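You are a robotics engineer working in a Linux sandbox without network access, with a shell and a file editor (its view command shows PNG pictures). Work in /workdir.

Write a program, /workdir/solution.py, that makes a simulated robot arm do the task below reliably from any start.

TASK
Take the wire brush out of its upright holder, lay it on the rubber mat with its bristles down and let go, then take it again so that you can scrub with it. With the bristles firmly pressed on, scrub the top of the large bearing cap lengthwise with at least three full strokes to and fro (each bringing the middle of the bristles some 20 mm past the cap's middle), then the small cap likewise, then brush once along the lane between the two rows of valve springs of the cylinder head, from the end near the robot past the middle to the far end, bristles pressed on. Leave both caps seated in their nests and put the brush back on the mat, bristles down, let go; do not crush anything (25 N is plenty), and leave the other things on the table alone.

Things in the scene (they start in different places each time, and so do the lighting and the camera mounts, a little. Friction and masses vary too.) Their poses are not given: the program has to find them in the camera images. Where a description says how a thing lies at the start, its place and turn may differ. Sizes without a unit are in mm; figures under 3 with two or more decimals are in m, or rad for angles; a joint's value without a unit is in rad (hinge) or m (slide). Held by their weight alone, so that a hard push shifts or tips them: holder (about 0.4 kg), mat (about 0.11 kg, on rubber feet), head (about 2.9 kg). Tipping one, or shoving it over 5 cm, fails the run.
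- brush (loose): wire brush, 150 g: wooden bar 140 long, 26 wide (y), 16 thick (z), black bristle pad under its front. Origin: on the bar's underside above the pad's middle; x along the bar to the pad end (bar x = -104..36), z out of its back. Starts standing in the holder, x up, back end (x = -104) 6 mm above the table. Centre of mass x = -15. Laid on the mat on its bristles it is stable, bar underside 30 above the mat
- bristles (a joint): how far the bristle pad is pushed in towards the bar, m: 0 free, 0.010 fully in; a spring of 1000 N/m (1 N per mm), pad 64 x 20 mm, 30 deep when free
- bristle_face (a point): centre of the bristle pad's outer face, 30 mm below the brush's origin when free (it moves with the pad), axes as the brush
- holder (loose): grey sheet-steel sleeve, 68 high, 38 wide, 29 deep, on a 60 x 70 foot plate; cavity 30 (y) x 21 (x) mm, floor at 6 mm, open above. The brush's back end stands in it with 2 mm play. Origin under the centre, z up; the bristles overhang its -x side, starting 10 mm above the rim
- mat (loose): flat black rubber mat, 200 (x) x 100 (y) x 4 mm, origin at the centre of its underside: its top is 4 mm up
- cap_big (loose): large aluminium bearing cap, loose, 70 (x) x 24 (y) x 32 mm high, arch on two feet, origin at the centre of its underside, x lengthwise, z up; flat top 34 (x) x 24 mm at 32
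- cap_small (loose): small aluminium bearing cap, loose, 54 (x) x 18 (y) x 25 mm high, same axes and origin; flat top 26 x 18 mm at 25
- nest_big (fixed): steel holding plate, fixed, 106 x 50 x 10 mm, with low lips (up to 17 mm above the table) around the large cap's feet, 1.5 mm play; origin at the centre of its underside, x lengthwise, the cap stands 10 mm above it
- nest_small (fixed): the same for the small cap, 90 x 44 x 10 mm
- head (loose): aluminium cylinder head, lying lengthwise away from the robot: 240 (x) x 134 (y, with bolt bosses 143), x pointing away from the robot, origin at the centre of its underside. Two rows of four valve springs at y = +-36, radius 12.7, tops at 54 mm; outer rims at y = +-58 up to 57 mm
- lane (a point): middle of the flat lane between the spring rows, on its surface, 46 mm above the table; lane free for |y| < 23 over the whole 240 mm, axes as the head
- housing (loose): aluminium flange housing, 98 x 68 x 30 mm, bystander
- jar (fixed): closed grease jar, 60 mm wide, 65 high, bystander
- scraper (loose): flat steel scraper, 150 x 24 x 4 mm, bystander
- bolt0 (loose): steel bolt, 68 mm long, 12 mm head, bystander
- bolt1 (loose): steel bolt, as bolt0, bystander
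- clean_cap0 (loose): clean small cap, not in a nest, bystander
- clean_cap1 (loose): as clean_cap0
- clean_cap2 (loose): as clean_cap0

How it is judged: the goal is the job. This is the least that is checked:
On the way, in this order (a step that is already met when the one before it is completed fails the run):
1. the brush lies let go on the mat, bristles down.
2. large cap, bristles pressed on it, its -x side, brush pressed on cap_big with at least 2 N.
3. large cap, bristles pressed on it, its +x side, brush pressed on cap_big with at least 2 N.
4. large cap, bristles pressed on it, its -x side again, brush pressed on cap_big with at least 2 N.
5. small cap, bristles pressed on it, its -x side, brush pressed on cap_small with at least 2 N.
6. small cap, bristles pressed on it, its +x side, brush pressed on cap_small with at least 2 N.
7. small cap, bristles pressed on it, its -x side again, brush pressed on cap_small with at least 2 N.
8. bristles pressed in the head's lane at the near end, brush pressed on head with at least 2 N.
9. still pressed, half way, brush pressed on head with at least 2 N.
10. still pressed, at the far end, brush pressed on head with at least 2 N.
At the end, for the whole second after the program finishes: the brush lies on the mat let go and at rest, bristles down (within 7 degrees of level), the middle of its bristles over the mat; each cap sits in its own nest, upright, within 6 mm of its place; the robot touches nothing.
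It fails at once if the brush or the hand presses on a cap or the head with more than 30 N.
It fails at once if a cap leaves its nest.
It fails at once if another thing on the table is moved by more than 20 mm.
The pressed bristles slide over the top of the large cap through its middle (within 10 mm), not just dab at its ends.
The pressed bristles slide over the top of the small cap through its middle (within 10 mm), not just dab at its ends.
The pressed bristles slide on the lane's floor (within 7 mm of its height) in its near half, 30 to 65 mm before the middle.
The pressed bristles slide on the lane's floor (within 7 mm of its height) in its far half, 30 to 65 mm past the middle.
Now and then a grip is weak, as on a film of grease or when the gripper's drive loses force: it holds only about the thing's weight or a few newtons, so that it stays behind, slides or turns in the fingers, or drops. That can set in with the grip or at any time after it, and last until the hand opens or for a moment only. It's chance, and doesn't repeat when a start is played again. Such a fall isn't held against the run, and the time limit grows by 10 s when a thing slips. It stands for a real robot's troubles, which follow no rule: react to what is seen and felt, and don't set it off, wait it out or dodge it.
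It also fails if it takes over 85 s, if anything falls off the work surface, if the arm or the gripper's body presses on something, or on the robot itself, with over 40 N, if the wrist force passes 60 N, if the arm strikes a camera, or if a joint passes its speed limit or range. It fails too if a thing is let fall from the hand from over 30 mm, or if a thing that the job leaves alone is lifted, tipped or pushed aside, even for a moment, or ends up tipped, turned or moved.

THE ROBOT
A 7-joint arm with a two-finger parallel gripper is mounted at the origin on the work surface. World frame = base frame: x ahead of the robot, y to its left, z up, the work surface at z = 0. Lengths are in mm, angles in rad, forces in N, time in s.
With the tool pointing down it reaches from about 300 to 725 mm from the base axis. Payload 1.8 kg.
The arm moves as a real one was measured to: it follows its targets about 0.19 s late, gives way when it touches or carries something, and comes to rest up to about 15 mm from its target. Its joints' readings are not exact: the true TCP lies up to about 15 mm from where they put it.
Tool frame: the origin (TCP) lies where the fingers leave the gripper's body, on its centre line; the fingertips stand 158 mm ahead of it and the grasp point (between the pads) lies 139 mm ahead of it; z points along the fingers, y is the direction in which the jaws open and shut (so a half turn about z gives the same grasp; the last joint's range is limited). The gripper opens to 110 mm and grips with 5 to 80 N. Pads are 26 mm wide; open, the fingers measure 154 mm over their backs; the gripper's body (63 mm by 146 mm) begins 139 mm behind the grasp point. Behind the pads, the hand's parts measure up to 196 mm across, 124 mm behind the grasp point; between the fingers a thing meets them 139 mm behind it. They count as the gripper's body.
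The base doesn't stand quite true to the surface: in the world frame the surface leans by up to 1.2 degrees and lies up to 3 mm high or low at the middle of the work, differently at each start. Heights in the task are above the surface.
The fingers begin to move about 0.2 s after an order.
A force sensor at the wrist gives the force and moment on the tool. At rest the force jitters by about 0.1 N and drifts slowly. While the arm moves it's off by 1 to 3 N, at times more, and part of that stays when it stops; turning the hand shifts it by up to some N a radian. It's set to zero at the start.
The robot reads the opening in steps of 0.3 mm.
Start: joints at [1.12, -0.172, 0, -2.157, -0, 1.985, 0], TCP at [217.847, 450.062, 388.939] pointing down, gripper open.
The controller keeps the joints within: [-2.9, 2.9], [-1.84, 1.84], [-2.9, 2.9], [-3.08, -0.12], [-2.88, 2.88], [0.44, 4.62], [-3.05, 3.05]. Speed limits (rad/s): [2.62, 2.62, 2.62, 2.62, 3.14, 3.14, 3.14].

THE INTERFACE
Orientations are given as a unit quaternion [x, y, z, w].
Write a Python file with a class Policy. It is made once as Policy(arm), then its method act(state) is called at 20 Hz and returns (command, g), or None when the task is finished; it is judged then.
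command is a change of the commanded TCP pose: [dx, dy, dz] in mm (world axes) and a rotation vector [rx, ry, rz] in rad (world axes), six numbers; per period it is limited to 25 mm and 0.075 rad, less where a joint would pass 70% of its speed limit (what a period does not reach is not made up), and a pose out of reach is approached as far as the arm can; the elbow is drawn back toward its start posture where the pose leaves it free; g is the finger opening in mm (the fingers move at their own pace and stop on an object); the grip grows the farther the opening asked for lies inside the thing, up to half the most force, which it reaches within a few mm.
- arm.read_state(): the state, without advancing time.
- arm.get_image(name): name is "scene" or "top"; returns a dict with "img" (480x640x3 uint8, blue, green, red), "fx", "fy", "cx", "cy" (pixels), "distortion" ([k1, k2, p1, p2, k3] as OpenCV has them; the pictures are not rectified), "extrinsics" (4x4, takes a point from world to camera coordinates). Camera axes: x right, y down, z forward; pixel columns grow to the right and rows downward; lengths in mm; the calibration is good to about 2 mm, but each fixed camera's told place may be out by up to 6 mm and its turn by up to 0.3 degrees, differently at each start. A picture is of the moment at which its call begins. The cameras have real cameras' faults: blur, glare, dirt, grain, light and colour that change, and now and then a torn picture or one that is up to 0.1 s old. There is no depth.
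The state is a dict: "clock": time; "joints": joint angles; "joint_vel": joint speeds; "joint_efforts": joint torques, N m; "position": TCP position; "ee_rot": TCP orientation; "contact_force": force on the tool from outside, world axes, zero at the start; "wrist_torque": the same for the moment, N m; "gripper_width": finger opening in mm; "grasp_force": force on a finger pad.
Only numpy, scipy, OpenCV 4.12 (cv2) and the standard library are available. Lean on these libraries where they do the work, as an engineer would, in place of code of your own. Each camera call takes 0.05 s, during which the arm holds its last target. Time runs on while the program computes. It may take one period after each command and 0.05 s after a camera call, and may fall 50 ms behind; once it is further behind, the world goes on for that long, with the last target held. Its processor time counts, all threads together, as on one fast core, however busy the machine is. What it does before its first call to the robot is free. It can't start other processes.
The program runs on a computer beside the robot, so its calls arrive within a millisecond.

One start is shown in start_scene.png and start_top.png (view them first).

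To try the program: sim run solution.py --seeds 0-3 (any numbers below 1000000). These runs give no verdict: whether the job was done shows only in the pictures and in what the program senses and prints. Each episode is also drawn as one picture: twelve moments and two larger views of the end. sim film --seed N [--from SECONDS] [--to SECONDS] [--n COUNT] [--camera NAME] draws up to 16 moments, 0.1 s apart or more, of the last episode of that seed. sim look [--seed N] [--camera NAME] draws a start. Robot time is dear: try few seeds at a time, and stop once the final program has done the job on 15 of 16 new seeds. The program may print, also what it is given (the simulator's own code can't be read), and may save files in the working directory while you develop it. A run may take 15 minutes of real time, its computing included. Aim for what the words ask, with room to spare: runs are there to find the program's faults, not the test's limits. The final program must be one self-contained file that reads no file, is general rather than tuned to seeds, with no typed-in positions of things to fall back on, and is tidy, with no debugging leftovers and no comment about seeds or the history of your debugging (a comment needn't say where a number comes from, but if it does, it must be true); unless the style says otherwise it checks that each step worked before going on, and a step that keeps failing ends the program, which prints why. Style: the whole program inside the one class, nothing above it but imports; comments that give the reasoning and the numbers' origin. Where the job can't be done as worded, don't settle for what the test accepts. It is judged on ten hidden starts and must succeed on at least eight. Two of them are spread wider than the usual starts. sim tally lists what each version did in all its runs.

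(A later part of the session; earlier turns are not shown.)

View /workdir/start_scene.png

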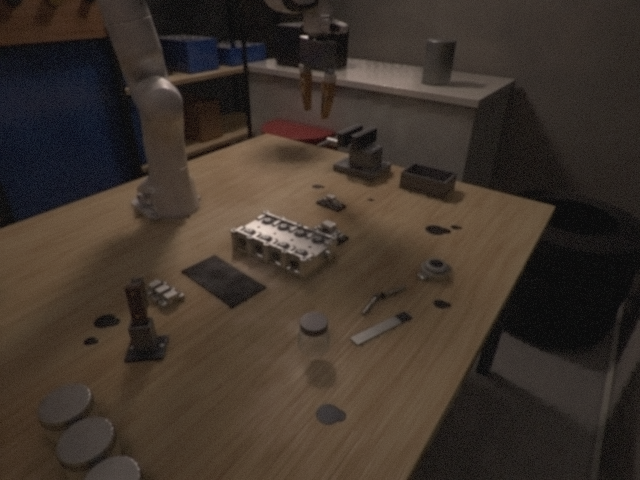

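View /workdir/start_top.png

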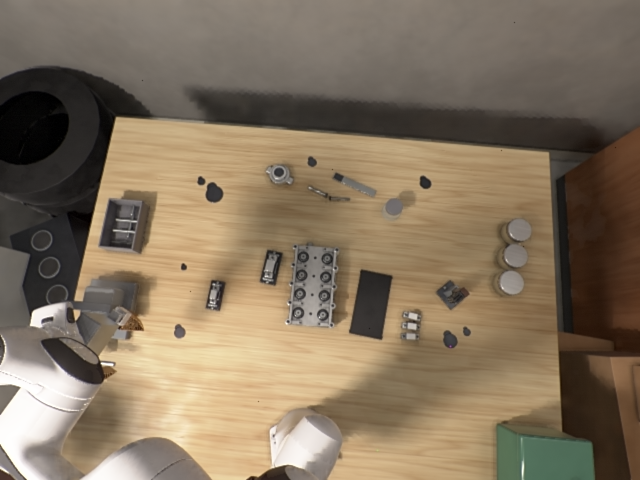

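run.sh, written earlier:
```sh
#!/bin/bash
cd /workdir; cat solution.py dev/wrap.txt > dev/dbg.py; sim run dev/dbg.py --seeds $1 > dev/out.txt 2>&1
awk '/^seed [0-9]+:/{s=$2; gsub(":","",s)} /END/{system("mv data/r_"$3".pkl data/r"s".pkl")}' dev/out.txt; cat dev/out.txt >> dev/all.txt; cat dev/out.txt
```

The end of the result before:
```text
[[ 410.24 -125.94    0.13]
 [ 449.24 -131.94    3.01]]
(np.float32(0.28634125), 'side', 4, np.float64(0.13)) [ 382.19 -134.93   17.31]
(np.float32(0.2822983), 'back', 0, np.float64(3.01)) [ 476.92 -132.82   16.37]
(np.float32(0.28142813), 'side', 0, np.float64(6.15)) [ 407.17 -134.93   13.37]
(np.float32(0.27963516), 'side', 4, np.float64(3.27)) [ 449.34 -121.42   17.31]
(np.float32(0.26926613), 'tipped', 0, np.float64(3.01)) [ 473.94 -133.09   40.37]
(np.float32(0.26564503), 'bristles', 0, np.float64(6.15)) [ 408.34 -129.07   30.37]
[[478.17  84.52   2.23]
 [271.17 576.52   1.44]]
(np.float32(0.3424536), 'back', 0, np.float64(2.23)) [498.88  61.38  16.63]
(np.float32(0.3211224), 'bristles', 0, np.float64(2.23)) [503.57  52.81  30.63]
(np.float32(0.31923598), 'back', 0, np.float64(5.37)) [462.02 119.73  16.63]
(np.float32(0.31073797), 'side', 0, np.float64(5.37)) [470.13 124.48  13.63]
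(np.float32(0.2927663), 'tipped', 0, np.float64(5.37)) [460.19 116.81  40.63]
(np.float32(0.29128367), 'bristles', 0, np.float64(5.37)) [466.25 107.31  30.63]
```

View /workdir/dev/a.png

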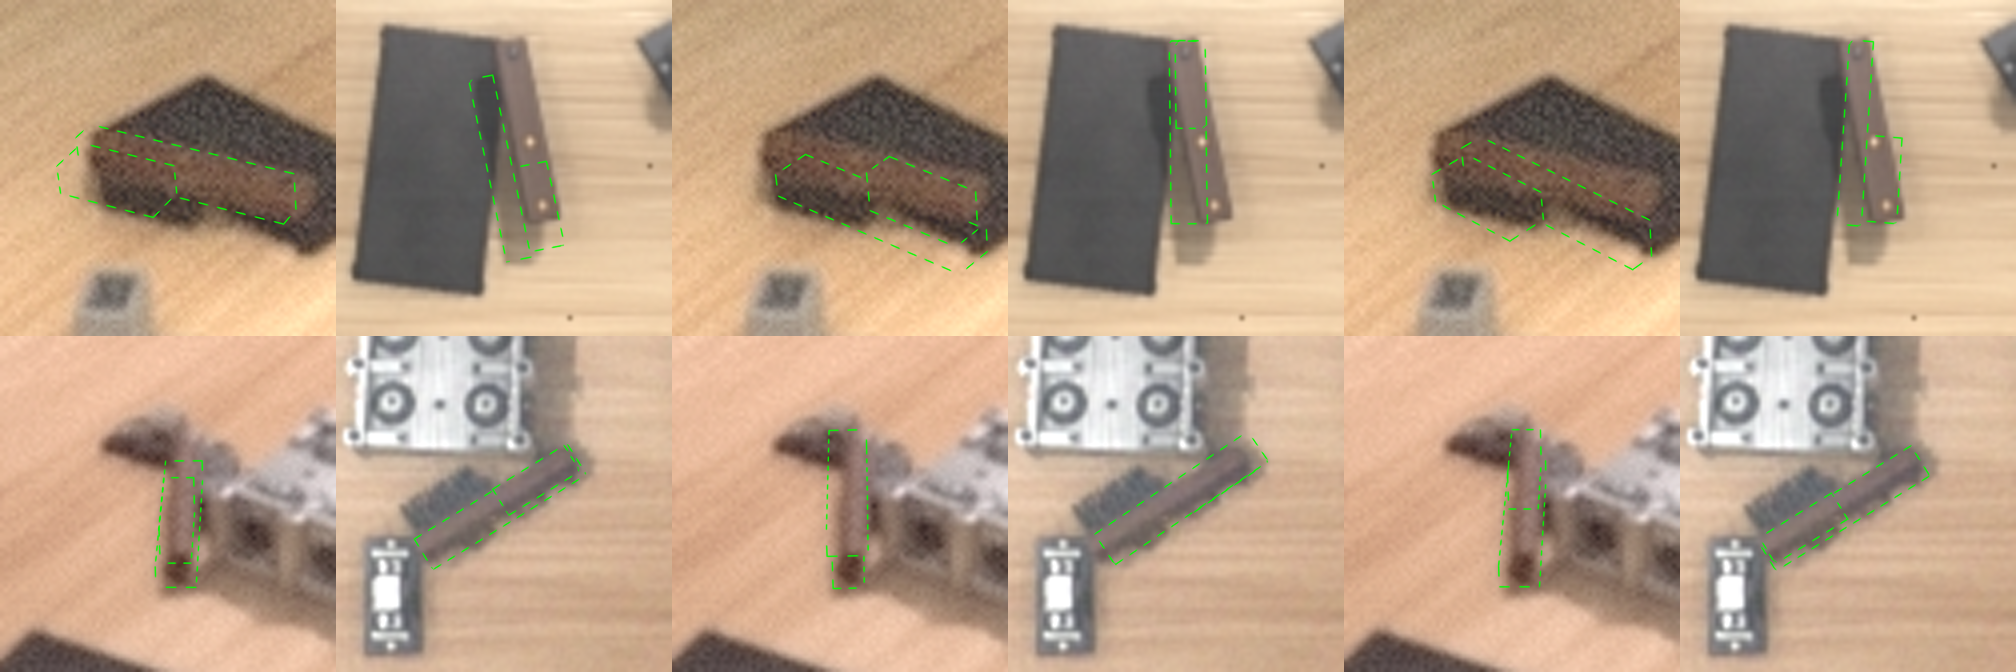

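```bash
cd /workdir && cat -n solution.py | sed -n 1,560p
```

```bash
cd /workdir && cat dev/wrap.txt dev/run.sh dev/plan.py dev/srch.py dev/u.py; sim tally
```

```text
     1	import itertools
     2	
     3	import cv2
     4	import numpy as np
     5	from scipy.interpolate import PchipInterpolator
     6	from scipy.spatial.transform import Rotation
     7	
     8	
     9	class Policy:
    10	    """Takes the brush from its holder, scrubs both caps and the head's lane, and lays it on the mat.
    11	
    12	    Seeing: things, hand and brush are modelled as a few blocks, whose outlines are fitted to the
    13	    edges in the pictures. Every fit feeds one Kalman filter over the joints' zeros, both cameras'
    14	    errors, the table's lean and the things' places, so hand and things end up in one frame.
    15	    Moving: the job is a generator that yields once a period; steer() turns its goals into commands.
    16	
    17	    A pose is (position in mm, rotation matrix). The hand's pose is that of its grasp point. The
    18	    brush is worked with its handle pointing away from the robot and the fingers tilted the same
    19	    way, since the top camera then sees the handle past the wrist.
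    20	    """
    21	
    22	    class Slipped(Exception):
    23	        """The brush moves in the fingers."""
    24	
    25	    class Lost(Exception):
    26	        """The brush is neither in the hand nor where it was expected."""
    27	
    28	    class GiveUp(Exception):
    29	        """A step keeps failing."""
    30	
    31	    # ---- The task's geometry and forces ----
    32	    DT = 0.05
    33	    GRASP = 139.0
    34	    TOPS = {"mat": 4, "big": 42, "small": 35, "head": 46}  # surfaces the bristles are put on
    35	    WORK = ("big", "small", "head")
    36	    STROKE = 25.0   # the 20 mm asked for, plus room for the error of the brush's place
    37	    LANE = 95.0     # brings the edge of the 64 mm pad to the end of the 240 mm lane
    38	    LOAD = 6.5      # N: firm, yet within the bristles' 10 N of spring travel
    39	    CARRY = 82.0    # bristles' height in transit; the tallest thing, the holder, has 68
    40	    SQUEEZE = 23.5  # this opening on the 26 mm bar was measured to grip with 20 to 30 N
    41	    # Scrubbing grip in the brush's frame: next to the centre of mass (x = -15), so that a weak grip
    42	    # hardly turns it, and high enough for the fingertips to clear the valve springs.
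    43	    GRIP = np.array([-12.0, 0, 12])
    44	
    45	    # ---- The arm ----
    46	    # Franka link table (a, d, twist in quarter turns); it reproduces the reported TCP.
    47	    LINKS = ((0, 333, 0), (0, 0, -1), (0, 316, 1), (82.5, 0, 1), (-82.5, 384, -1), (0, 0, 1), (88, 0, 1))
    48	    SPEED_LIMITS = np.array([2.62] * 4 + [3.14] * 3)
    49	    # Balls (link, x, y, z, radius) that roughly cover elbow, forearm and wrist: they hide edges.
    50	    BALLS = ((3, 0, 0, -50, 68), (3, 0, 0, 50, 68), (4, 0, 0, -320, 66), (4, 0, 0, -240, 64),
    51	             (4, 0, 55, -160, 54), (4, 0, 80, -80, 54), (4, 0, 75, 0, 62), (4, 0, 0, 0, 62),
    52	             (6, 0, 0, -50, 56), (6, 0, 0, 10, 56), (6, 0, 0, 75, 56), (6, 42, 42, 80, 48))
    53	    # Springs, dampers and friction (SI units), fitted to recorded free moves with 2 mm left over.
    54	    JOINT_SPRING = np.array([53, 52, 40, 8, 47, 57, 6.6])
    55	    JOINT_DAMPER = np.array([2.3, 9.7, 4.2, 3.5, 4.6, 6.1, 0.8])
    56	    JOINT_FRICTION = np.array([1.0, 1.3, 0.5, 0.65, 1.3, 1.45, 0.3])
    57	    TOOL_SPRING = np.repeat([373, 12.6], 3)
    58	    TOOL_DAMPER = np.repeat([29, 1.4], 3)
    59	    METRES = np.repeat([1e-3, 1], 3)
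    60	    TRIM_LIMIT = np.repeat([35, 0.25], 3)
    61	
    62	    # ---- Blocks: corner i has the high x, y, z where bit 4, 2, 1 of i is set ----
    63	    FACES = np.array([[0, 1, 3, 2], [4, 6, 7, 5], [0, 4, 5, 1], [2, 3, 7, 6], [0, 2, 6, 4], [1, 5, 7, 3]])
    64	    # The two corners of an edge, then the two faces that meet in it.
    65	    EDGES = ((0, 1, 0, 2), (2, 3, 0, 3), (4, 5, 1, 2), (6, 7, 1, 3), (0, 2, 0, 4), (1, 3, 0, 5),
    66	             (4, 6, 1, 4), (5, 7, 1, 5), (0, 4, 2, 4), (1, 5, 2, 5), (2, 6, 3, 4), (3, 7, 3, 5))
    67	
    68	    # ---- The filter's unknowns. A camera has a shift and a turn, the table a height and two slopes ----
    69	    SLOT = {"joints": slice(0, 7), "top": slice(7, 13), "scene": slice(13, 19), "table": slice(19, 22),
    70	            "mat": slice(22, 24), "head": slice(24, 26), "big": slice(26, 28), "small": slice(28, 30),
    71	            "holder": slice(30, 32)}
    72	
    73	    def __init__(self, arm):
    74	        cv2.setNumThreads(1)
    75	        self.arm = arm
    76	        self.script = None
    77	        # The first spreads are about half of the bounds the task gives.
    78	        camera = [3.0] * 3 + [0.0025] * 3
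    79	        self.x = np.zeros(32)
    80	        # Part of the joints' error recurs at every start: this is the filter's mean result over 11 runs.
    81	        self.x[self.SLOT["joints"]] = np.radians([0.2, -0.1, 0.1, -0.4, 1.1, -0.6, -0.1])
    82	        self.cov = np.diag(np.array([0.006] * 7 + camera * 2 + [2, 0.01, 0.01] + [100] * 10) ** 2)
    83	        self.yaw = {}
    84	        self.done = 0  # pieces of WORK finished
    85	        self.first_views = {}
    86	        self.forces = []
    87	        self.legs = []
    88	        self.tempo = 1.0
    89	        self.speeds = np.zeros(7)
    90	        self.trim = np.zeros(6)
    91	        self.pressing = False
    92	        self.opening = 110.0
    93	        self.holding = None  # the brush's pose in the hand's frame
    94	        self.empty_periods = 0
    95	
    96	    def act(self, state):
    97	        self.sense(state)
    98	        if self.script is None:
    99	            self.base = self.goal = self.expected = self.hand
   100	            self.history = [self.hand] * 4
   101	            self.sent = state["position"].copy(), Rotation.from_quat(state["ee_rot"]).as_matrix()
   102	            self.script = self.job()
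   103	        empty = self.holding and state["grasp_force"] < 0.5 and state["gripper_width"] < self.opening + 0.6
   104	        self.empty_periods = self.empty_periods + 1 if empty else 0
   105	        try:
   106	            if self.empty_periods >= 3:
   107	                self.script.throw(self.Lost("it left the fingers"))
   108	            else:
   109	                next(self.script)
   110	        except StopIteration:
   111	            return None
   112	        except self.GiveUp as reason:
   113	            print("Giving up:", reason)
   114	            return None
   115	        return self.steer(), self.opening
   116	
   117	    # ================================ The job ================================
   118	
   119	    def job(self):
   120	        self.survey()
   121	        yield
   122	        yield from self.show_hand()
   123	        lying, pose, laid = "holder", None, False
   124	        for _ in range(10):
   125	            try:
   126	                if lying == "holder":
   127	                    yield from self.take_from_holder()
   128	                    pose = yield from self.lay_down()
   129	                elif lying == "side":
   130	                    pose = yield from self.set_upright(pose)
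   131	                elif lying == "back":
   132	                    raise self.GiveUp("the brush has fallen on its back")
   133	                lying, pose = yield from self.look_at_brush(pose)
   134	                if lying == "bristles" and self.covers("mat", pose[0], -12):
   135	                    laid = True
   136	                    if self.done == len(self.WORK):
   137	                        yield from self.move(self.raised(self.hand[0][2] + 70), 250)
   138	                        return
   139	                yield from self.take_lying(pose)
   140	                pose = yield from self.use_brush(laid)
   141	                lying = "bristles"
   142	            except self.Lost as reason:
   143	                print("Looking for the brush:", reason)
   144	                lying, pose = yield from self.search()
   145	        raise self.GiveUp("the brush keeps getting away")
   146	
   147	    def use_brush(self, laid):
   148	        """Does the work that is left, if the brush has lain on the mat, then puts it there; returns its pose."""
   149	        just_worked = False
   150	        while True:
   151	            name = self.WORK[self.done] if laid and self.done < len(self.WORK) else "mat"
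   152	            shift = yield from self.arrive(name)
   153	            if just_worked and (shift is None or shift > 10):
   154	                print("The brush has moved in the fingers, so the last piece of work is done again.")
   155	                self.done -= 1
   156	            elif shift is not None and name == "mat":
   157	                return (yield from self.put_down("mat", self.start_of("mat"), 62))
   158	            elif shift is not None:
   159	                yield from self.work_on(name)
   160	                self.done += 1
   161	                just_worked = True
   162	                continue
   163	            if shift is None:
   164	                return (yield from self.lay_down())
   165	            just_worked = False
   166	
   167	    def show_hand(self):
   168	        """Tilts the hand next to the holder so that both cameras see it, and learns where it is."""
   169	        spot = self.place_of("holder")[0] * (0.92, 0.92, 0) + (0, 0, 200)
   170	        heading = np.arctan2(spot[1], spot[0])
   171	        self.opening = 76.0
   172	        yield from self.move((spot, self.facing(heading, self.best_tilt([(spot, heading)], 0.7))), 330)
   173	        for _ in range(3):
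   174	            yield from self.settle(12)
   175	            if all([self.sight_hand(v, self.blocks_of("holder"), 24) for v in self.photograph()]):
   176	                return
   177	        print("The hand was not seen by both cameras; going on with what was seen.")
   178	
   179	    def take_from_holder(self):
   180	        """Grips the bar's sides near the top, from above: a far holder is out of reach otherwise."""
   181	        def spot():
   182	            # x = 17 on the bar, which leans towards its bristles in the sleeve.
   183	            p, R = self.place_of("holder")
   184	            return p + R @ (-6.5, 0, 127)
   185	
   186	        yaw = self.yaw["holder"]
   187	        R = self.facing(yaw, self.best_tilt([(spot() + (0, 0, 90), yaw)], -0.17))
   188	        self.opening = 76.0
   189	        yield from self.move((spot() - 60 * R[:, 2], R), share=0.75)
   190	        for _ in range(3):
   191	            yield from self.move((spot(), R), 150)
   192	            yield from self.settle(6)
   193	            for v in self.photograph():
   194	                self.sight_hand(v, self.blocks_of("holder"))
   195	            yield from self.move((spot(), R))
   196	            yield from self.settle(1.5)
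   197	            p, S = self.place_of("holder")
   198	            if (yield from self.grip((p + S @ (-13, 0, 110), S @ self.turn("y", -np.pi / 2 - 0.07)), 0)):
   199	                # The handle stands 62 mm deep in the sleeve.
   200	                yield from self.move((spot() + 90 * S[:, 2], R), 140)
   201	                return
   202	        raise self.GiveUp("no firm grip on the brush in its holder")
   203	
   204	    def lay_down(self):
   205	        """Lays a brush that hangs handle down on its bristles and lets go; returns its likely pose.
   206	
   207	        The hand cannot turn a quarter turn this near the table, so the brush turns in a light grip
   208	        instead: the handle's end, then the pad's edge, trails on the mat. The path is flatter than
   209	        the arcs about these two edges, so that they are always pulled and never jam.
   210	        """
   211	        p, S = self.place_of("mat")
   212	        yaw = self.yaw["mat"]
   213	        along = self.grip_point()[0]
   214	        path = np.array([(44, 0, 128), (22, 0, 115), (0, 0, 98), (-20, 0, 75), (-32, 0, 59), (-58, 0, 40)]) @ S.T + p
   215	        first, last = self.best_tilt([(path[0], yaw)], 0.35), self.best_tilt([(path[-1], yaw)], 0.25)
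   216	        if self.goal[0][2] < 190:
   217	            yield from self.move(self.raised(205), 200, 0.7)
   218	        yield from self.move((path[0] + (0, 0, 78), self.facing(yaw, first)), 250, 0.75)
   219	        yield from self.move((path[0], self.facing(yaw, first)), 170, 0.6)
   220	        # Down to about 8 N: the grip was measured to fall by 12 N per mm of opening.
   221	        self.opening = min(25.3, self.opening + max(0.0, self.state["grasp_force"] - 8) / 12)
   222	        yield from self.wait(0.3)
   223	        self.pressing = True
   224	        curve = PchipInterpolator(np.linspace(0, 1, len(path)), path)
   225	        for u in (1 - np.cos(np.linspace(0, np.pi, 40))) / 2:
   226	            self.follow((curve(u), self.facing(yaw, first + u * (last - first))))
   227	            yield
   228	        # The arm gives way to the grip's friction, so go on until the bar is about level.
   229	        for _ in range(20):
   230	            if self.hand[0][2] < path[-1][2] + 7:
   231	                break
   232	            self.follow((self.goal[0] + S @ (-1.0, 0, -0.8), self.goal[1]))
   233	            yield
   234	        pose = self.resting("bristles", *(self.hand[0] + (along - 3) * S[:, 0])[:2], yaw, self.TOPS["mat"])
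   235	        self.start_move((np.r_[self.hand[0][:2], path[-1][2] + 6], self.goal[1]))
   236	        yield from self.let_go(62)
   237	        return pose
   238	
   239	    def take_lying(self, pose):
   240	        """Grips a brush that lies on its bristles, at a tilt that keeps all the work within reach."""
   241	        spot = pose[0] + pose[1] @ self.GRIP
   242	        yaw = self.heading(pose)
   243	        stations = [(spot, yaw)]
   244	        for name, ends in (("big", (-25, 25)), ("small", (-25, 25)), ("head", (-self.LANE, self.LANE)), ("mat", (-20,))):
   245	            p, S = self.place_of(name)
   246	            stations += [(p + S @ (x + 12, 0, self.TOPS[name] + 42), self.yaw[name]) for x in ends]
   247	        grasp = spot, self.facing(yaw, self.best_tilt(stations, 0.25))
   248	        if np.linalg.norm(spot - self.hand[0]) > 50:
   249	            yield from self.travel((spot + (0, 0, 90), grasp[1]), 0.85)
   250	        for _ in range(3):
   251	            yield from self.move(grasp, 100)
   252	            yield from self.settle(1.5, 0.8)
   253	            if (yield from self.grip(pose, 6)):
   254	                return
   255	        raise self.Lost("no firm grip on it")
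   256	
   257	    def arrive(self, name):
   258	        """Brings the brush above a thing and measures it there.
   259	
   260	        Returns how far it has shifted in the fingers, or None if it has turned too far to tell.
   261	        """
   262	        p, _ = self.place_of(name)
   263	        x = self.start_of(name)
   264	        # Tilted up to 0.4 rad for the look, to get the wrist out of the top camera's way.
< truncated lines 265-286 >
...p(f"the brush keeps slipping on the {name}")
   287	
   288	    def regrip(self, name):
   289	        """Stands the brush on a cap or the lane, centre of mass over the middle, and grips it anew."""
   290	        tilt = self.grip_tilt()
   291	        # The fingers open by 5 mm a side only, so they keep it from toppling.
   292	        pose = yield from self.put_down(name, -60 if name == "head" else -15, 36)
   293	        yield from self.move((pose[0] + pose[1] @ self.GRIP, self.facing(self.yaw[name], tilt)), 100)
   294	        yield from self.settle(2, 0.4)
   295	        yield from self.close()
   296	        self.hold(pose)
   297	        yield from self.move(self.raised(self.goal[0][2] + 20), 150)
   298	        yield from self.check_grip()
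   299	
   300	    def put_down(self, name, x, opening):
   301	        """Sets the level brush on a surface and lets go; returns its pose."""
   302	        yield from self.touch_down(name, x)
   303	        yield from self.wait(0.1)
   304	        p, S = self.place_of(name)
   305	        pose = self.resting("bristles", *self.face()[:2], self.yaw[name], self.TOPS[name] - 1.5)
   306	        self.start_move((self.hand[0], self.goal[1]))
   307	        yield from self.let_go(opening)
   308	        return pose
   309	
   310	    def touch_down(self, name, x):
   311	        """Lowers the bristles until the surface carries the brush, or they must be on it."""
   312	        top = self.TOPS[name]
   313	        if np.linalg.norm(self.face_over(name)[:2] - (x, 0)) > 15:
   314	            yield from self.move(self.over(name, x, max(top + 9, self.face_over(name)[2])), 120, 0.7)
   315	        yield from self.move(self.over(name, x, top + 9), 130)
   316	        yield from self.settle(2, 0.8)
   317	        self.rest = self.force(4)  # the sensor's zero wanders, so it is taken just before the touch
   318	        self.depth = top + 9
   319	        while self.load() < 2 and self.face_over(name)[2] > top - 8 and self.depth > top - 20:
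   320	            self.depth -= 25 * self.DT
   321	            self.follow(self.over(name, x, self.depth))
   322	            yield
   323	        self.pressing = True
   324	
   325	    def press(self, name, x):
   326	        """One period of sliding to x under LOAD. Raises Slipped if the hand sinks without the force rising."""
   327	        # Arm and bristles give about 2 mm per N, so this settles in about a second.
   328	        self.depth -= 2.0 * self.DT * np.clip(self.LOAD - self.load(), -8, 8)
   329	        self.follow(self.over(name, x, self.depth))
   330	        # The bristles give 1 mm per N, so height plus force stays at the surface's height.
   331	        self.levels.append(self.face_over(name)[2] + min(self.load(), 10) - self.TOPS[name])
   332	        level = np.mean(self.levels[-6:])
   333	        if level < min(np.mean(self.levels[:6]) - 6, -3) or level < -10 or self.depth < self.TOPS[name] - 35:
   334	            raise self.Slipped("the hand sinks past the brush")
   335	        if self.state["grasp_force"] < 8:
   336	            raise self.Slipped("the grip has lost its force")
   337	
   338	    def lean_on(self, name, x):
   339	        self.levels = []
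   340	        for i in range(9):
   341	            self.depth -= 1.2 * (i < 5)  # most of the give at once; press() trims the rest
   342	            self.press(name, x)
   343	            yield
   344	
   345	    def scrub(self, name):
   346	        """Strokes until seven ends in turn, three full strokes to and fro, were reached under load."""
   347	        yield from self.lean_on(name, -self.STROKE)
   348	        period, ends = 28, 0
   349	        for i in range(5 * period + 5):
   350	            self.press(name, -self.STROKE * np.cos(2 * np.pi * i / period))
   351	            yield
   352	            x, y, _ = self.face_over(name)
   353	            if x * (1 if ends % 2 else -1) > 20 and abs(y) < 6 and self.load(4) > 3:
   354	                ends += 1
   355	            if ends == 7:
   356	                return
   357	        raise self.Slipped("the strokes fell short or were not pressed on")
   358	
   359	    def brush_lane(self):
   360	        yield from self.lean_on("head", -self.LANE)
   361	        loads = []
   362	        for angle in np.r_[np.linspace(0, np.pi, 56), [np.pi] * 6]:
   363	            self.press("head", -self.LANE * np.cos(angle))
   364	            yield
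   365	            loads.append(self.load(6))
   366	        if min(loads) < 2.5 or self.face_over("head")[0] < self.LANE - 10:
   367	            raise self.Slipped("the lane was not brushed through under load")
   368	
   369	    def start_of(self, name):
   370	        return {"head": -self.LANE, "mat": -20}.get(name, -self.STROKE)
   371	
   372	    def over(self, name, x, z, pitch=0.0):
   373	        """The hand's pose that puts the bristle face at (x, 0, z) of a thing, the handle raised by pitch."""
   374	        p, S = self.place_of(name)
   375	        if name == "small" and any(self.covers("head", p + reach * S[:, 0], 15) for reach in (70, 100, 130)):
   376	            pitch = max(pitch, 0.05)  # a level handle would pass just 1.5 mm above the head's rim
   377	        R = S @ self.turn("y", -pitch) @ self.turn("z", np.pi)
   378	        return self.hand_for((p + S @ (x, 0, z) + 30 * R[:, 2], R))
   379	
   380	    # ================================ Gripping ================================
   381	
   382	    def close(self, opening=SQUEEZE):
   383	        self.opening = opening
   384	        yield from self.wait(0.3)  # the fingers start 0.2 s late
   385	        for _ in range(20):
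   386	            before = self.state["gripper_width"]
   387	            yield
   388	            if abs(before - self.state["gripper_width"]) < 0.2:
   389	                break
   390	
   391	    def grip(self, pose, give):
   392	        """Closes on the bar and tries the grip by pushing the brush against its support with 5 N.
   393	
   394	        give: how far the brush itself yields to that. Opens again if the fingers slide.
   395	        """
   396	        yield from self.close()
   397	        if not 22 < self.state["gripper_width"] < 28 or self.state["grasp_force"] < 0.5:
   398	            raise self.Lost("the fingers did not close on the bar")
   399	        self.hold(pose)
   400	        self.rest, start = self.force(3), self.hand[0][2]
   401	        self.pressing = True
   402	        for _ in range(20):
   403	            if self.state["grasp_force"] < 10 or start - self.hand[0][2] > give + 4:
   404	                break
   405	            if self.load() > 5:
   406	                return True
   407	            self.follow(self.raised(self.goal[0][2] - 1.8))
   408	            yield
   409	        print("The grip is weak; trying again.")
   410	        self.start_move(self.raised(start))
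   411	        yield from self.let_go(62)
   412	        return False
   413	
   414	    def let_go(self, opening):
   415	        self.holding = None
   416	        self.opening = opening
   417	        for _ in range(25):
   418	            yield
   419	            if self.state["gripper_width"] > opening - 3:
   420	                self.pressing = False
   421	                return
   422	        raise self.GiveUp("the fingers do not open")
   423	
   424	    def hold(self, pose, axis=1, middle=0.0):
   425	        """Notes the brush's pose in the hand. The jaws have squared it and centred it along axis."""
   426	        p, R = self.hand[1].T @ (pose[0] - self.hand[0]), self.hand[1].T @ pose[1]
   427	        jaws = np.array([0, np.sign(R[1, axis]), 0])
   428	        square = Rotation.from_rotvec(np.cross(R[:, axis], jaws)).as_matrix()
   429	        p = square @ p
   430	        p[1] = -middle * jaws[1]
   431	        self.holding = p, square @ R
   432	
   433	    def check_grip(self):
   434	        """Measures the hand and the brush in it. Returns the brush's shift, None if it is not made out."""
   435	        for _ in range(2):
   436	            yield from self.settle(8, 0.6)
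   437	            scene, top = self.photograph()
   438	            self.sight_hand(scene, self.brush_blocks(self.held_pose()))
   439	            # Between the pads it can only slide and turn in their plane, which the scene camera faces.
   440	            before = self.held_pose()
   441	            x, y, z = before[1].T
   442	            moves = [np.r_[4 * x, 0, 0, 0], np.r_[3 * z, 0, 0, 0], np.r_[0, 0, 0, 0.06 * y]]
   443	            score, usual, pose = self.fit_brush([scene], before, moves, (7, 4, 7), self.hand[0])
   444	            if score > max(0.28, 1.4 * usual):
   445	                self.hold(pose)
   446	                self.sight_hand(top)
   447	                return np.linalg.norm(pose[0] - before[0])
   448	        return None
   449	
   450	    def held_pose(self):
   451	        p, R = self.holding
   452	        return self.hand[0] + self.hand[1] @ p, self.hand[1] @ R
   453	
   454	    def hand_for(self, pose):
   455	        """The hand's pose that gives the held brush this pose."""
   456	        p, R = self.holding
   457	        turned = pose[1] @ R.T
   458	        return pose[0] - turned @ p, turned
   459	
   460	    def grip_point(self):
   461	        p, R = self.holding
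   462	        return -R.T @ p
   463	
   464	    def grip_tilt(self):
   465	        """The hand's tilt when the held brush is level."""
   466	        return -np.arcsin(self.holding[1][2, 0])
   467	
   468	    def face(self):
   469	        p, R = self.held_pose()
   470	        return p - 30 * R[:, 2]
   471	
   472	    def face_over(self, name):
   473	        p, S = self.place_of(name)
   474	        return S.T @ (self.face() - p)
   475	
   476	    def force(self, periods):
   477	        return np.mean(self.forces[-periods:], axis=0)
   478	
   479	    def load(self, periods=2):
   480	        return self.force(periods)[2] - self.rest[2]
   481	
   482	    # ================================ A brush that is not in the hand ================================
   483	
   484	    def resting(self, lying, x, y, heading, height, mirror=1):
   485	        """Pose of a brush at rest on a level surface, origin above (x, y), handle towards heading."""
   486	        tip = np.arctan2(30, 72)  # on the handle's end and the pad's edge
   487	        R, lift = {"bristles": (np.eye(3), 30), "tipped": (self.turn("y", -tip), 104 * np.sin(tip)),
   488	                   "side": (self.turn("x", mirror * np.pi / 2), 13), "back": (self.turn("x", np.pi), 16)}[lying]
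   489	        p, S = self.on_table(x, y, heading + np.pi)
   490	        return p + (0, 0, height + lift), S @ R
   491	
   492	    @staticmethod
   493	    def heading(pose):
   494	        return np.arctan2(-pose[1][1, 0], -pose[1][0, 0])
   495	
   496	    def fit_resting(self, views, pose, counts):
   497	        along = pose[1][:, 0] * (1, 1, 0)
   498	        moves = [np.r_[3.5 * along, 0, 0, 0], np.r_[np.cross((0, 0, 2.5), along), 0, 0, 0], [0, 0, 0, 0, 0, 0.05]]
   499	        return self.fit_brush(views, pose, moves, counts, pose[0] - 34 * pose[1][:, 0])
   500	
   501	    def look_at_brush(self, pose):
   502	        """Checks from between the open fingers that the brush stands on its bristles, and where."""
   503	        for _ in range(2):
   504	            yield from self.settle(5, 0.5)
   505	            views = self.photograph()
   506	            for v in views:
   507	                self.sight_hand(v, self.brush_blocks(pose))
   508	            height = self.supports(pose[0])[0]
   509	            if pose[1][2, 2] > 0.99:
   510	                height = pose[0][2] - 30 - self.on_table(*pose[0][:2], 0)[0][2]
   511	            fits = {lying: self.fit_resting(views, self.resting(lying, *pose[0][:2], self.heading(pose), height), (6, 3, 2))
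   512	                    for lying in ("bristles", "tipped")}
   513	            lying = "tipped" if fits["tipped"][0] > 1.1 * fits["bristles"][0] else "bristles"
   514	            score, usual, found = fits[lying]
   515	            if score > max(0.27, 1.2 * usual):
   516	                return lying, found
   517	        raise self.Lost("it is not standing where it was put")
   518	
   519	    def supports(self, point):
   520	        """Heights of the surfaces a brush near this point may rest on."""
   521	        heights = [self.TOPS["mat"] if self.covers("mat", point, 10) else 0]
   522	        heights += [self.TOPS[name] for name in ("big", "small", "head") if self.covers(name, point, 0)]
   523	        return heights
   524	
   525	    def search(self):
   526	        """Opens the hand, steps aside and finds the brush. Returns how it lies and its pose."""
   527	        here = self.hand[0]
   528	        self.start_move((here, self.goal[1]))
   529	        yield from self.let_go(62)
   530	        yield from self.move(self.raised(max(here[2], 150)), 250, 0.6)
   531	        for turn in (0.8, 1.3):  # to the left, which is out of both cameras' way
   532	            bearing = min(np.arctan2(here[1], here[0]) + turn, 1.6)
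   533	            aside = np.array([420 * np.cos(bearing), 420 * np.sin(bearing), 210])
   534	            yield from self.travel((aside, self.facing(bearing - 0.4, 0)))
   535	            scene, top = self.photograph()
   536	            fits = []
   537	            for x, y, yaw in self.changes(top, here):
   538	                for height, heading, (lying, mirror) in itertools.product(
   539	                        self.supports(np.array([x, y, 0])), (yaw, yaw + np.pi),
   540	                        (("bristles", 1), ("tipped", 1), ("side", 1), ("side", -1), ("back", 1))):
   541	                    # Put the bar's middle on the line of sight through the patch.
   542	                    p, R = self.resting(lying, x, y, heading, height, mirror)
   543	                    middle = p + R @ (-34, 0, 8)
   544	                    ray = np.array([x, y, 20]) - top["eye"]
   545	                    p = p + top["eye"] + ray * (middle[2] - top["eye"][2]) / ray[2] - middle
   546	                    score, _, pose = self.fit_resting([scene, top], (p, R), (3, 4, 2))
   547	                    fits.append((score, lying, pose))
   548	            if self.still_in_holder(scene, top):
   549	                return "holder", None
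   550	            score, lying, pose = max(fits, key=lambda fit: fit[0])
   551	            if score > 0.28:
   552	                return lying, pose
   553	        raise self.GiveUp("the brush is nowhere to be seen")
   554	
   555	    def still_in_holder(self, scene, top):
   556	        """True if the standing brush's outline shows nearly as well as it did at the start."""
   557	        def strength(views):
   558	            blocks = self.blocks_of("holder")
   559	            return sum(self.contrast(v, self.outline(self.aim(v), blocks[2:], blocks[:2])[None], None)[0] for v in views)
   560
```

```text


import pickle, hashlib, inspect
_P = Policy
class _Arm:
    def __init__(s, arm, shots): s.arm, s.shots = arm, shots
    def read_state(s): return s.arm.read_state()
    def get_image(s, n):
        im = s.arm.get_image(n); s.shots.append((n, im)); return im
class Policy(_P):
    def __init__(s, arm):
        s.shots, s.log, s.looks, s.notes, s.phase = [], [], [], [], ''
        np.set_printoptions(precision=1, suppress=True, linewidth=200)
        super().__init__(_Arm(arm, s.shots))
    def note(s, *a):
        t = '%.2f ' % s.state['clock'] + ' '.join('%.2f' % x if isinstance(x, (float, np.floating)) else str(x) for x in a)
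        s.notes.append(t); print(t)
    def photograph(s, *a):
        n = len(s.shots); v = super().photograph(*a)
        s.looks.append(dict(shots=s.shots[n:], state=s.state, x=s.x.copy(), cov=s.cov.copy(), yaw=dict(s.yaw), holding=s.holding, phase=s.phase))
        return v
    def fit_shift(s, v, pieces, span, bg=None):
        r = super().fit_shift(v, pieces, span, bg)
        if bg is not None: s.note(' ~hand', v['name'], len(pieces), s.across_ray(v, r[0]) @ r[1], r[2], r[3])
        return r
    def fit_brush(s, views, pose, *a):
        r = super().fit_brush(views, pose, *a)
        if 'search' not in s.phase: s.note(' ~brush', pose[1].T @ (r[2][0] - pose[0]), np.degrees(pose[1].T @ s.gap(pose, r[2])[3:]), r[0], r[1])
        return r
    def touch_down(s, name, x):
        yield from super().touch_down(name, x); s.note(' ~touch', name, s.face_over(name) - (x, 0, s.TOPS[name]), s.load())
    def press(s, name, x):
        super().press(name, x); s.rec.append(np.r_[s.face_over(name), s.load(), s.levels[-1]])
    def lean_on(s, name, x):
        s.rec = []; yield from super().lean_on(name, x)
    def work_on(s, name):
        yield from super().work_on(name); r = np.array(s.rec[9:])
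        s.note('WORK', name, 'x', r[:, 0].min(), r[:, 0].max(), '|y|', abs(r[:, 1]).max(), 'F', np.percentile(r[:, 3], [0, 50, 100]), 'lev', np.mean(s.levels[:6]), np.convolve(r[:, 4], np.ones(6) / 6, 'valid').min(), 'grip', s.state['grasp_force'], s.grip_point())
    def fault(s, st, r): return r
    def act(s, st):
        try: r = super().act(st)
        except Exception:
            import traceback; print(traceback.format_exc()); r = None
        g, names = s.script, []
        while g is not None: names.append(g.gi_code.co_name); g = g.gi_yieldfrom
        names = [n for n in names[1:] if n not in ('move', 'wait', 'settle')]
        ph = '/'.join(dict.fromkeys(names))
        if ph.split('/')[0] != s.phase.split('/')[0]: s.note(' >', ph)
        s.phase = ph
        if r is not None: r = s.fault(st, r)
        s.log.append(dict(st, hand=s.hand, want=s.history[-1], exp=s.expected, trim=s.trim.copy(), g=s.opening, holding=s.holding, x=s.x.copy(), phase=ph))
        if r is None or (st['clock'] > 83 and int(st['clock'] * 20) % 40 == 0):
            h = hashlib.md5(np.array(s.shots[0][1]['extrinsics']).tobytes()).hexdigest()[:6]
            pickle.dump(dict(log=s.log, looks=s.looks, first=s.shots[:7], notes=s.notes, yaw=s.yaw), open(f'/workdir/data/r_{h}.pkl', 'wb'))
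            print('END %.1f' % st['clock'], h, np.degrees(s.x[:7]), s.x[19:22] * [1, 57, 57])
        return r
#!/bin/bash
cd /workdir; cat solution.py dev/wrap.txt $2 > dev/dbg.py; sim run dev/dbg.py --seeds $1 > dev/out.txt 2>&1
awk '/^seed [0-9]+:/{s=$2; gsub(":","",s)} /END/{system("mv 2>/dev/null data/r_"$3".pkl data/r"s".pkl")}' dev/out.txt; cat dev/out.txt >> dev/all.txt; cat dev/out.txt
import sys,pickle,hashlib,numpy as np
P={}
for a in sys.argv[1:]:
    n,ph,nth,dt,kind=a.split(',');d=pickle.load(open(f'/workdir/data/s{n}.pkl','rb'))
    P[hashlib.md5(np.array(d['top'][0]['extrinsics']).tobytes()).hexdigest()[:6]]=(ph,int(nth),float(dt),kind)
open('/workdir/dev/f.txt','w').write(open('/workdir/dev/faults.txt').read()+'\nPLAN=%r\n'%P)
from replay import *
np.set_printoptions(precision=2)
ims=[]
for a in sys.argv[1:]:
    n,k=map(int,a.split(','))
    d=pickle.load(open(f'../data/r{n}.pkl','rb'));P=Policy(A(d['first']));P.survey();L=d['looks'][k]
    P.x=L['x'].copy();P.sense(L['state']);scene,top=[P.view(c,[i for m,i in L['shots'] if m==c]) for c in('scene','top')]
    here=[l for l in d['log'] if 'search' in l['phase']][0]['hand'][0]
    fits=[];ch=P.changes(top,here);print(np.array(ch))
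    for x,y,yaw in ch:
        for height,heading,(lying,mirror) in itertools.product(P.supports(np.array([x,y,0])),(yaw,yaw+np.pi),(("bristles",1),("tipped",1),("side",1),("side",-1),("back",1))):
            p,R=P.resting(lying,x,y,heading,height,mirror);mid=p+R@(-34,0,8);ray=np.array([x,y,20])-top['eye'];p=p+top['eye']+ray*(mid[2]-top['eye'][2])/ray[2]-mid
            s,_,pose=P.fit_resting([scene,top],(p,R),(3,4,2));fits.append((s,lying,height,round(heading,2),pose))
    fits.sort(key=lambda f:-f[0])
    for f in fits[:6]:print(f[:4],f[4][0])
    for f in fits[:3]:
        for v in(scene,top):ims.append(draw(P,v,P.outline(v,P.brush_blocks(f[4])),around(P,v,np.array([*ch[0][:2],20]),42),4))
tile(ims,6)
import pickle,cv2,numpy as np
def load(i):
    d=pickle.load(open(f'/workdir/data/s{i}.pkl','rb'));o={}
    for c in('top','scene'):
        o[c]=dict(d[c][0]);o[c]['img']=np.mean([x['img'] for x in d[c]],0).astype(np.float32)
    return o
def proj(c,P):
    E=c['extrinsics'];q=P@E[:3,:3].T+E[:3,3];x=q[...,0]/q[...,2];y=q[...,1]/q[...,2]
    k1,k2,p1,p2,k3=c['distortion'];r=x*x+y*y;f=1+r*(k1+r*(k2+r*k3))
    return np.stack([c['fx']*(x*f+2*p1*x*y+p2*(r+2*x*x))+c['cx'],c['fy']*(y*f+p1*(r+2*y*y)+2*p2*x*y)+c['cy']],-1)
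def ortho(c,z,x0=250,x1=800,y0=-550,y1=450,s=2):
    X,Y=np.meshgrid(np.arange(x1,x0,-s),np.arange(y1,y0,-s),indexing='ij')
    uv=proj(c,np.stack([X,Y,0*X+z],-1).astype(float)).astype(np.float32)
    return cv2.remap(c['img'],uv[...,0],uv[...,1],cv2.INTER_CUBIC)
def draw(V,v,pcs,box=None,z=3,pad=12):
    u,w=V.project(v,pcs)
    if box is None: box=(int(u.min())-pad,int(w.min())-pad,int(u.max())+pad,int(w.max())+pad)
    x0,y0,x1,y1=box
    m=np.exp(cv2.getRectSubPix(v['log'][...,0].copy(),(x1-x0,y1-y0),((x0+x1-1)/2,(y0+y1-1)/2))[...,None]*[1,0,0]+cv2.getRectSubPix(v['log'][...,1].copy(),(x1-x0,y1-y0),((x0+x1-1)/2,(y0+y1-1)/2))[...,None]*[0,1,0]+cv2.getRectSubPix(v['log'][...,2].copy(),(x1-x0,y1-y0),((x0+x1-1)/2,(y0+y1-1)/2))[...,None]*[0,0,1])
    m=(m/np.percentile(m,97)*240).clip(0,255).astype(np.uint8);m=cv2.resize(m,None,fx=z,fy=z,interpolation=cv2.INTER_CUBIC)
    for a,b in zip(u,w):
        p=[(int(((a[k]-x0+.5)*z-.5)*16),int(((b[k]-y0+.5)*z-.5)*16)) for k in(0,1)]
        q=tuple(int(.5*(p[0][k]+p[1][k])) for k in (0,1))
        cv2.line(m,p[0],q,(0,255,0),1,cv2.LINE_AA,4)
    return m
def tile(ims,n,fn='a.png'):
    H=max(m.shape[0] for m in ims);W=max(m.shape[1] for m in ims)
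    ims=[np.pad(m,((0,H-m.shape[0]),(0,W-m.shape[1]),(0,0))) for m in ims]
    while len(ims)%n: ims.append(ims[0]*0)
    cv2.imwrite('/workdir/dev/'+fn,np.vstack([np.hstack(ims[i:i+n]) for i in range(0,len(ims),n)]))
def around(V,v,P,h):
    u,w=V.project(v,np.array([P]));u,w=int(u[0]),int(w[0]);return (u-h,w-h,u+h,w+h)
version 1, dev/grab.py: 2 runs, on seeds 0-1; peak wrist force 0 N, highest fall 0 mm, largest shift of a thing to be left alone 0 mm
version 2, dev/grab.py: 16 runs, on seeds 2-17; peak wrist force 0 N, highest fall 0 mm, largest shift of a thing to be left alone 0 mm
version 3, dev/ex1.py: 1 runs, on seeds 0; peak wrist force 6 N, highest fall 0 mm, largest shift of a thing to be left alone 0 mm
version 4, dev/dbg.py: 1 runs, on seeds 0; peak wrist force 23 N, highest fall 0 mm, largest shift of a thing to be left alone 0 mm
version 5, dev/dbg.py: 2 runs, on seeds 0-1; peak wrist force 6 N, highest fall 0 mm, largest shift of a thing to be left alone 0 mm
version 6, dev/dbg.py: 8 runs, on seeds 2-9; peak wrist force 10 N, highest fall 1 mm, largest shift of a thing to be left alone 0 mm
version 7, dev/dbg.py: 2 runs, on seeds 9-10; peak wrist force 8 N, highest fall 0 mm, largest shift of a thing to be left alone 0 mm
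version 8, dev/dbg.py: 4 runs, on seeds 11-14; peak wrist force 14 N, highest fall 82 mm, largest shift of a thing to be left alone 43 mm
The program as it stands hasn't run.
```

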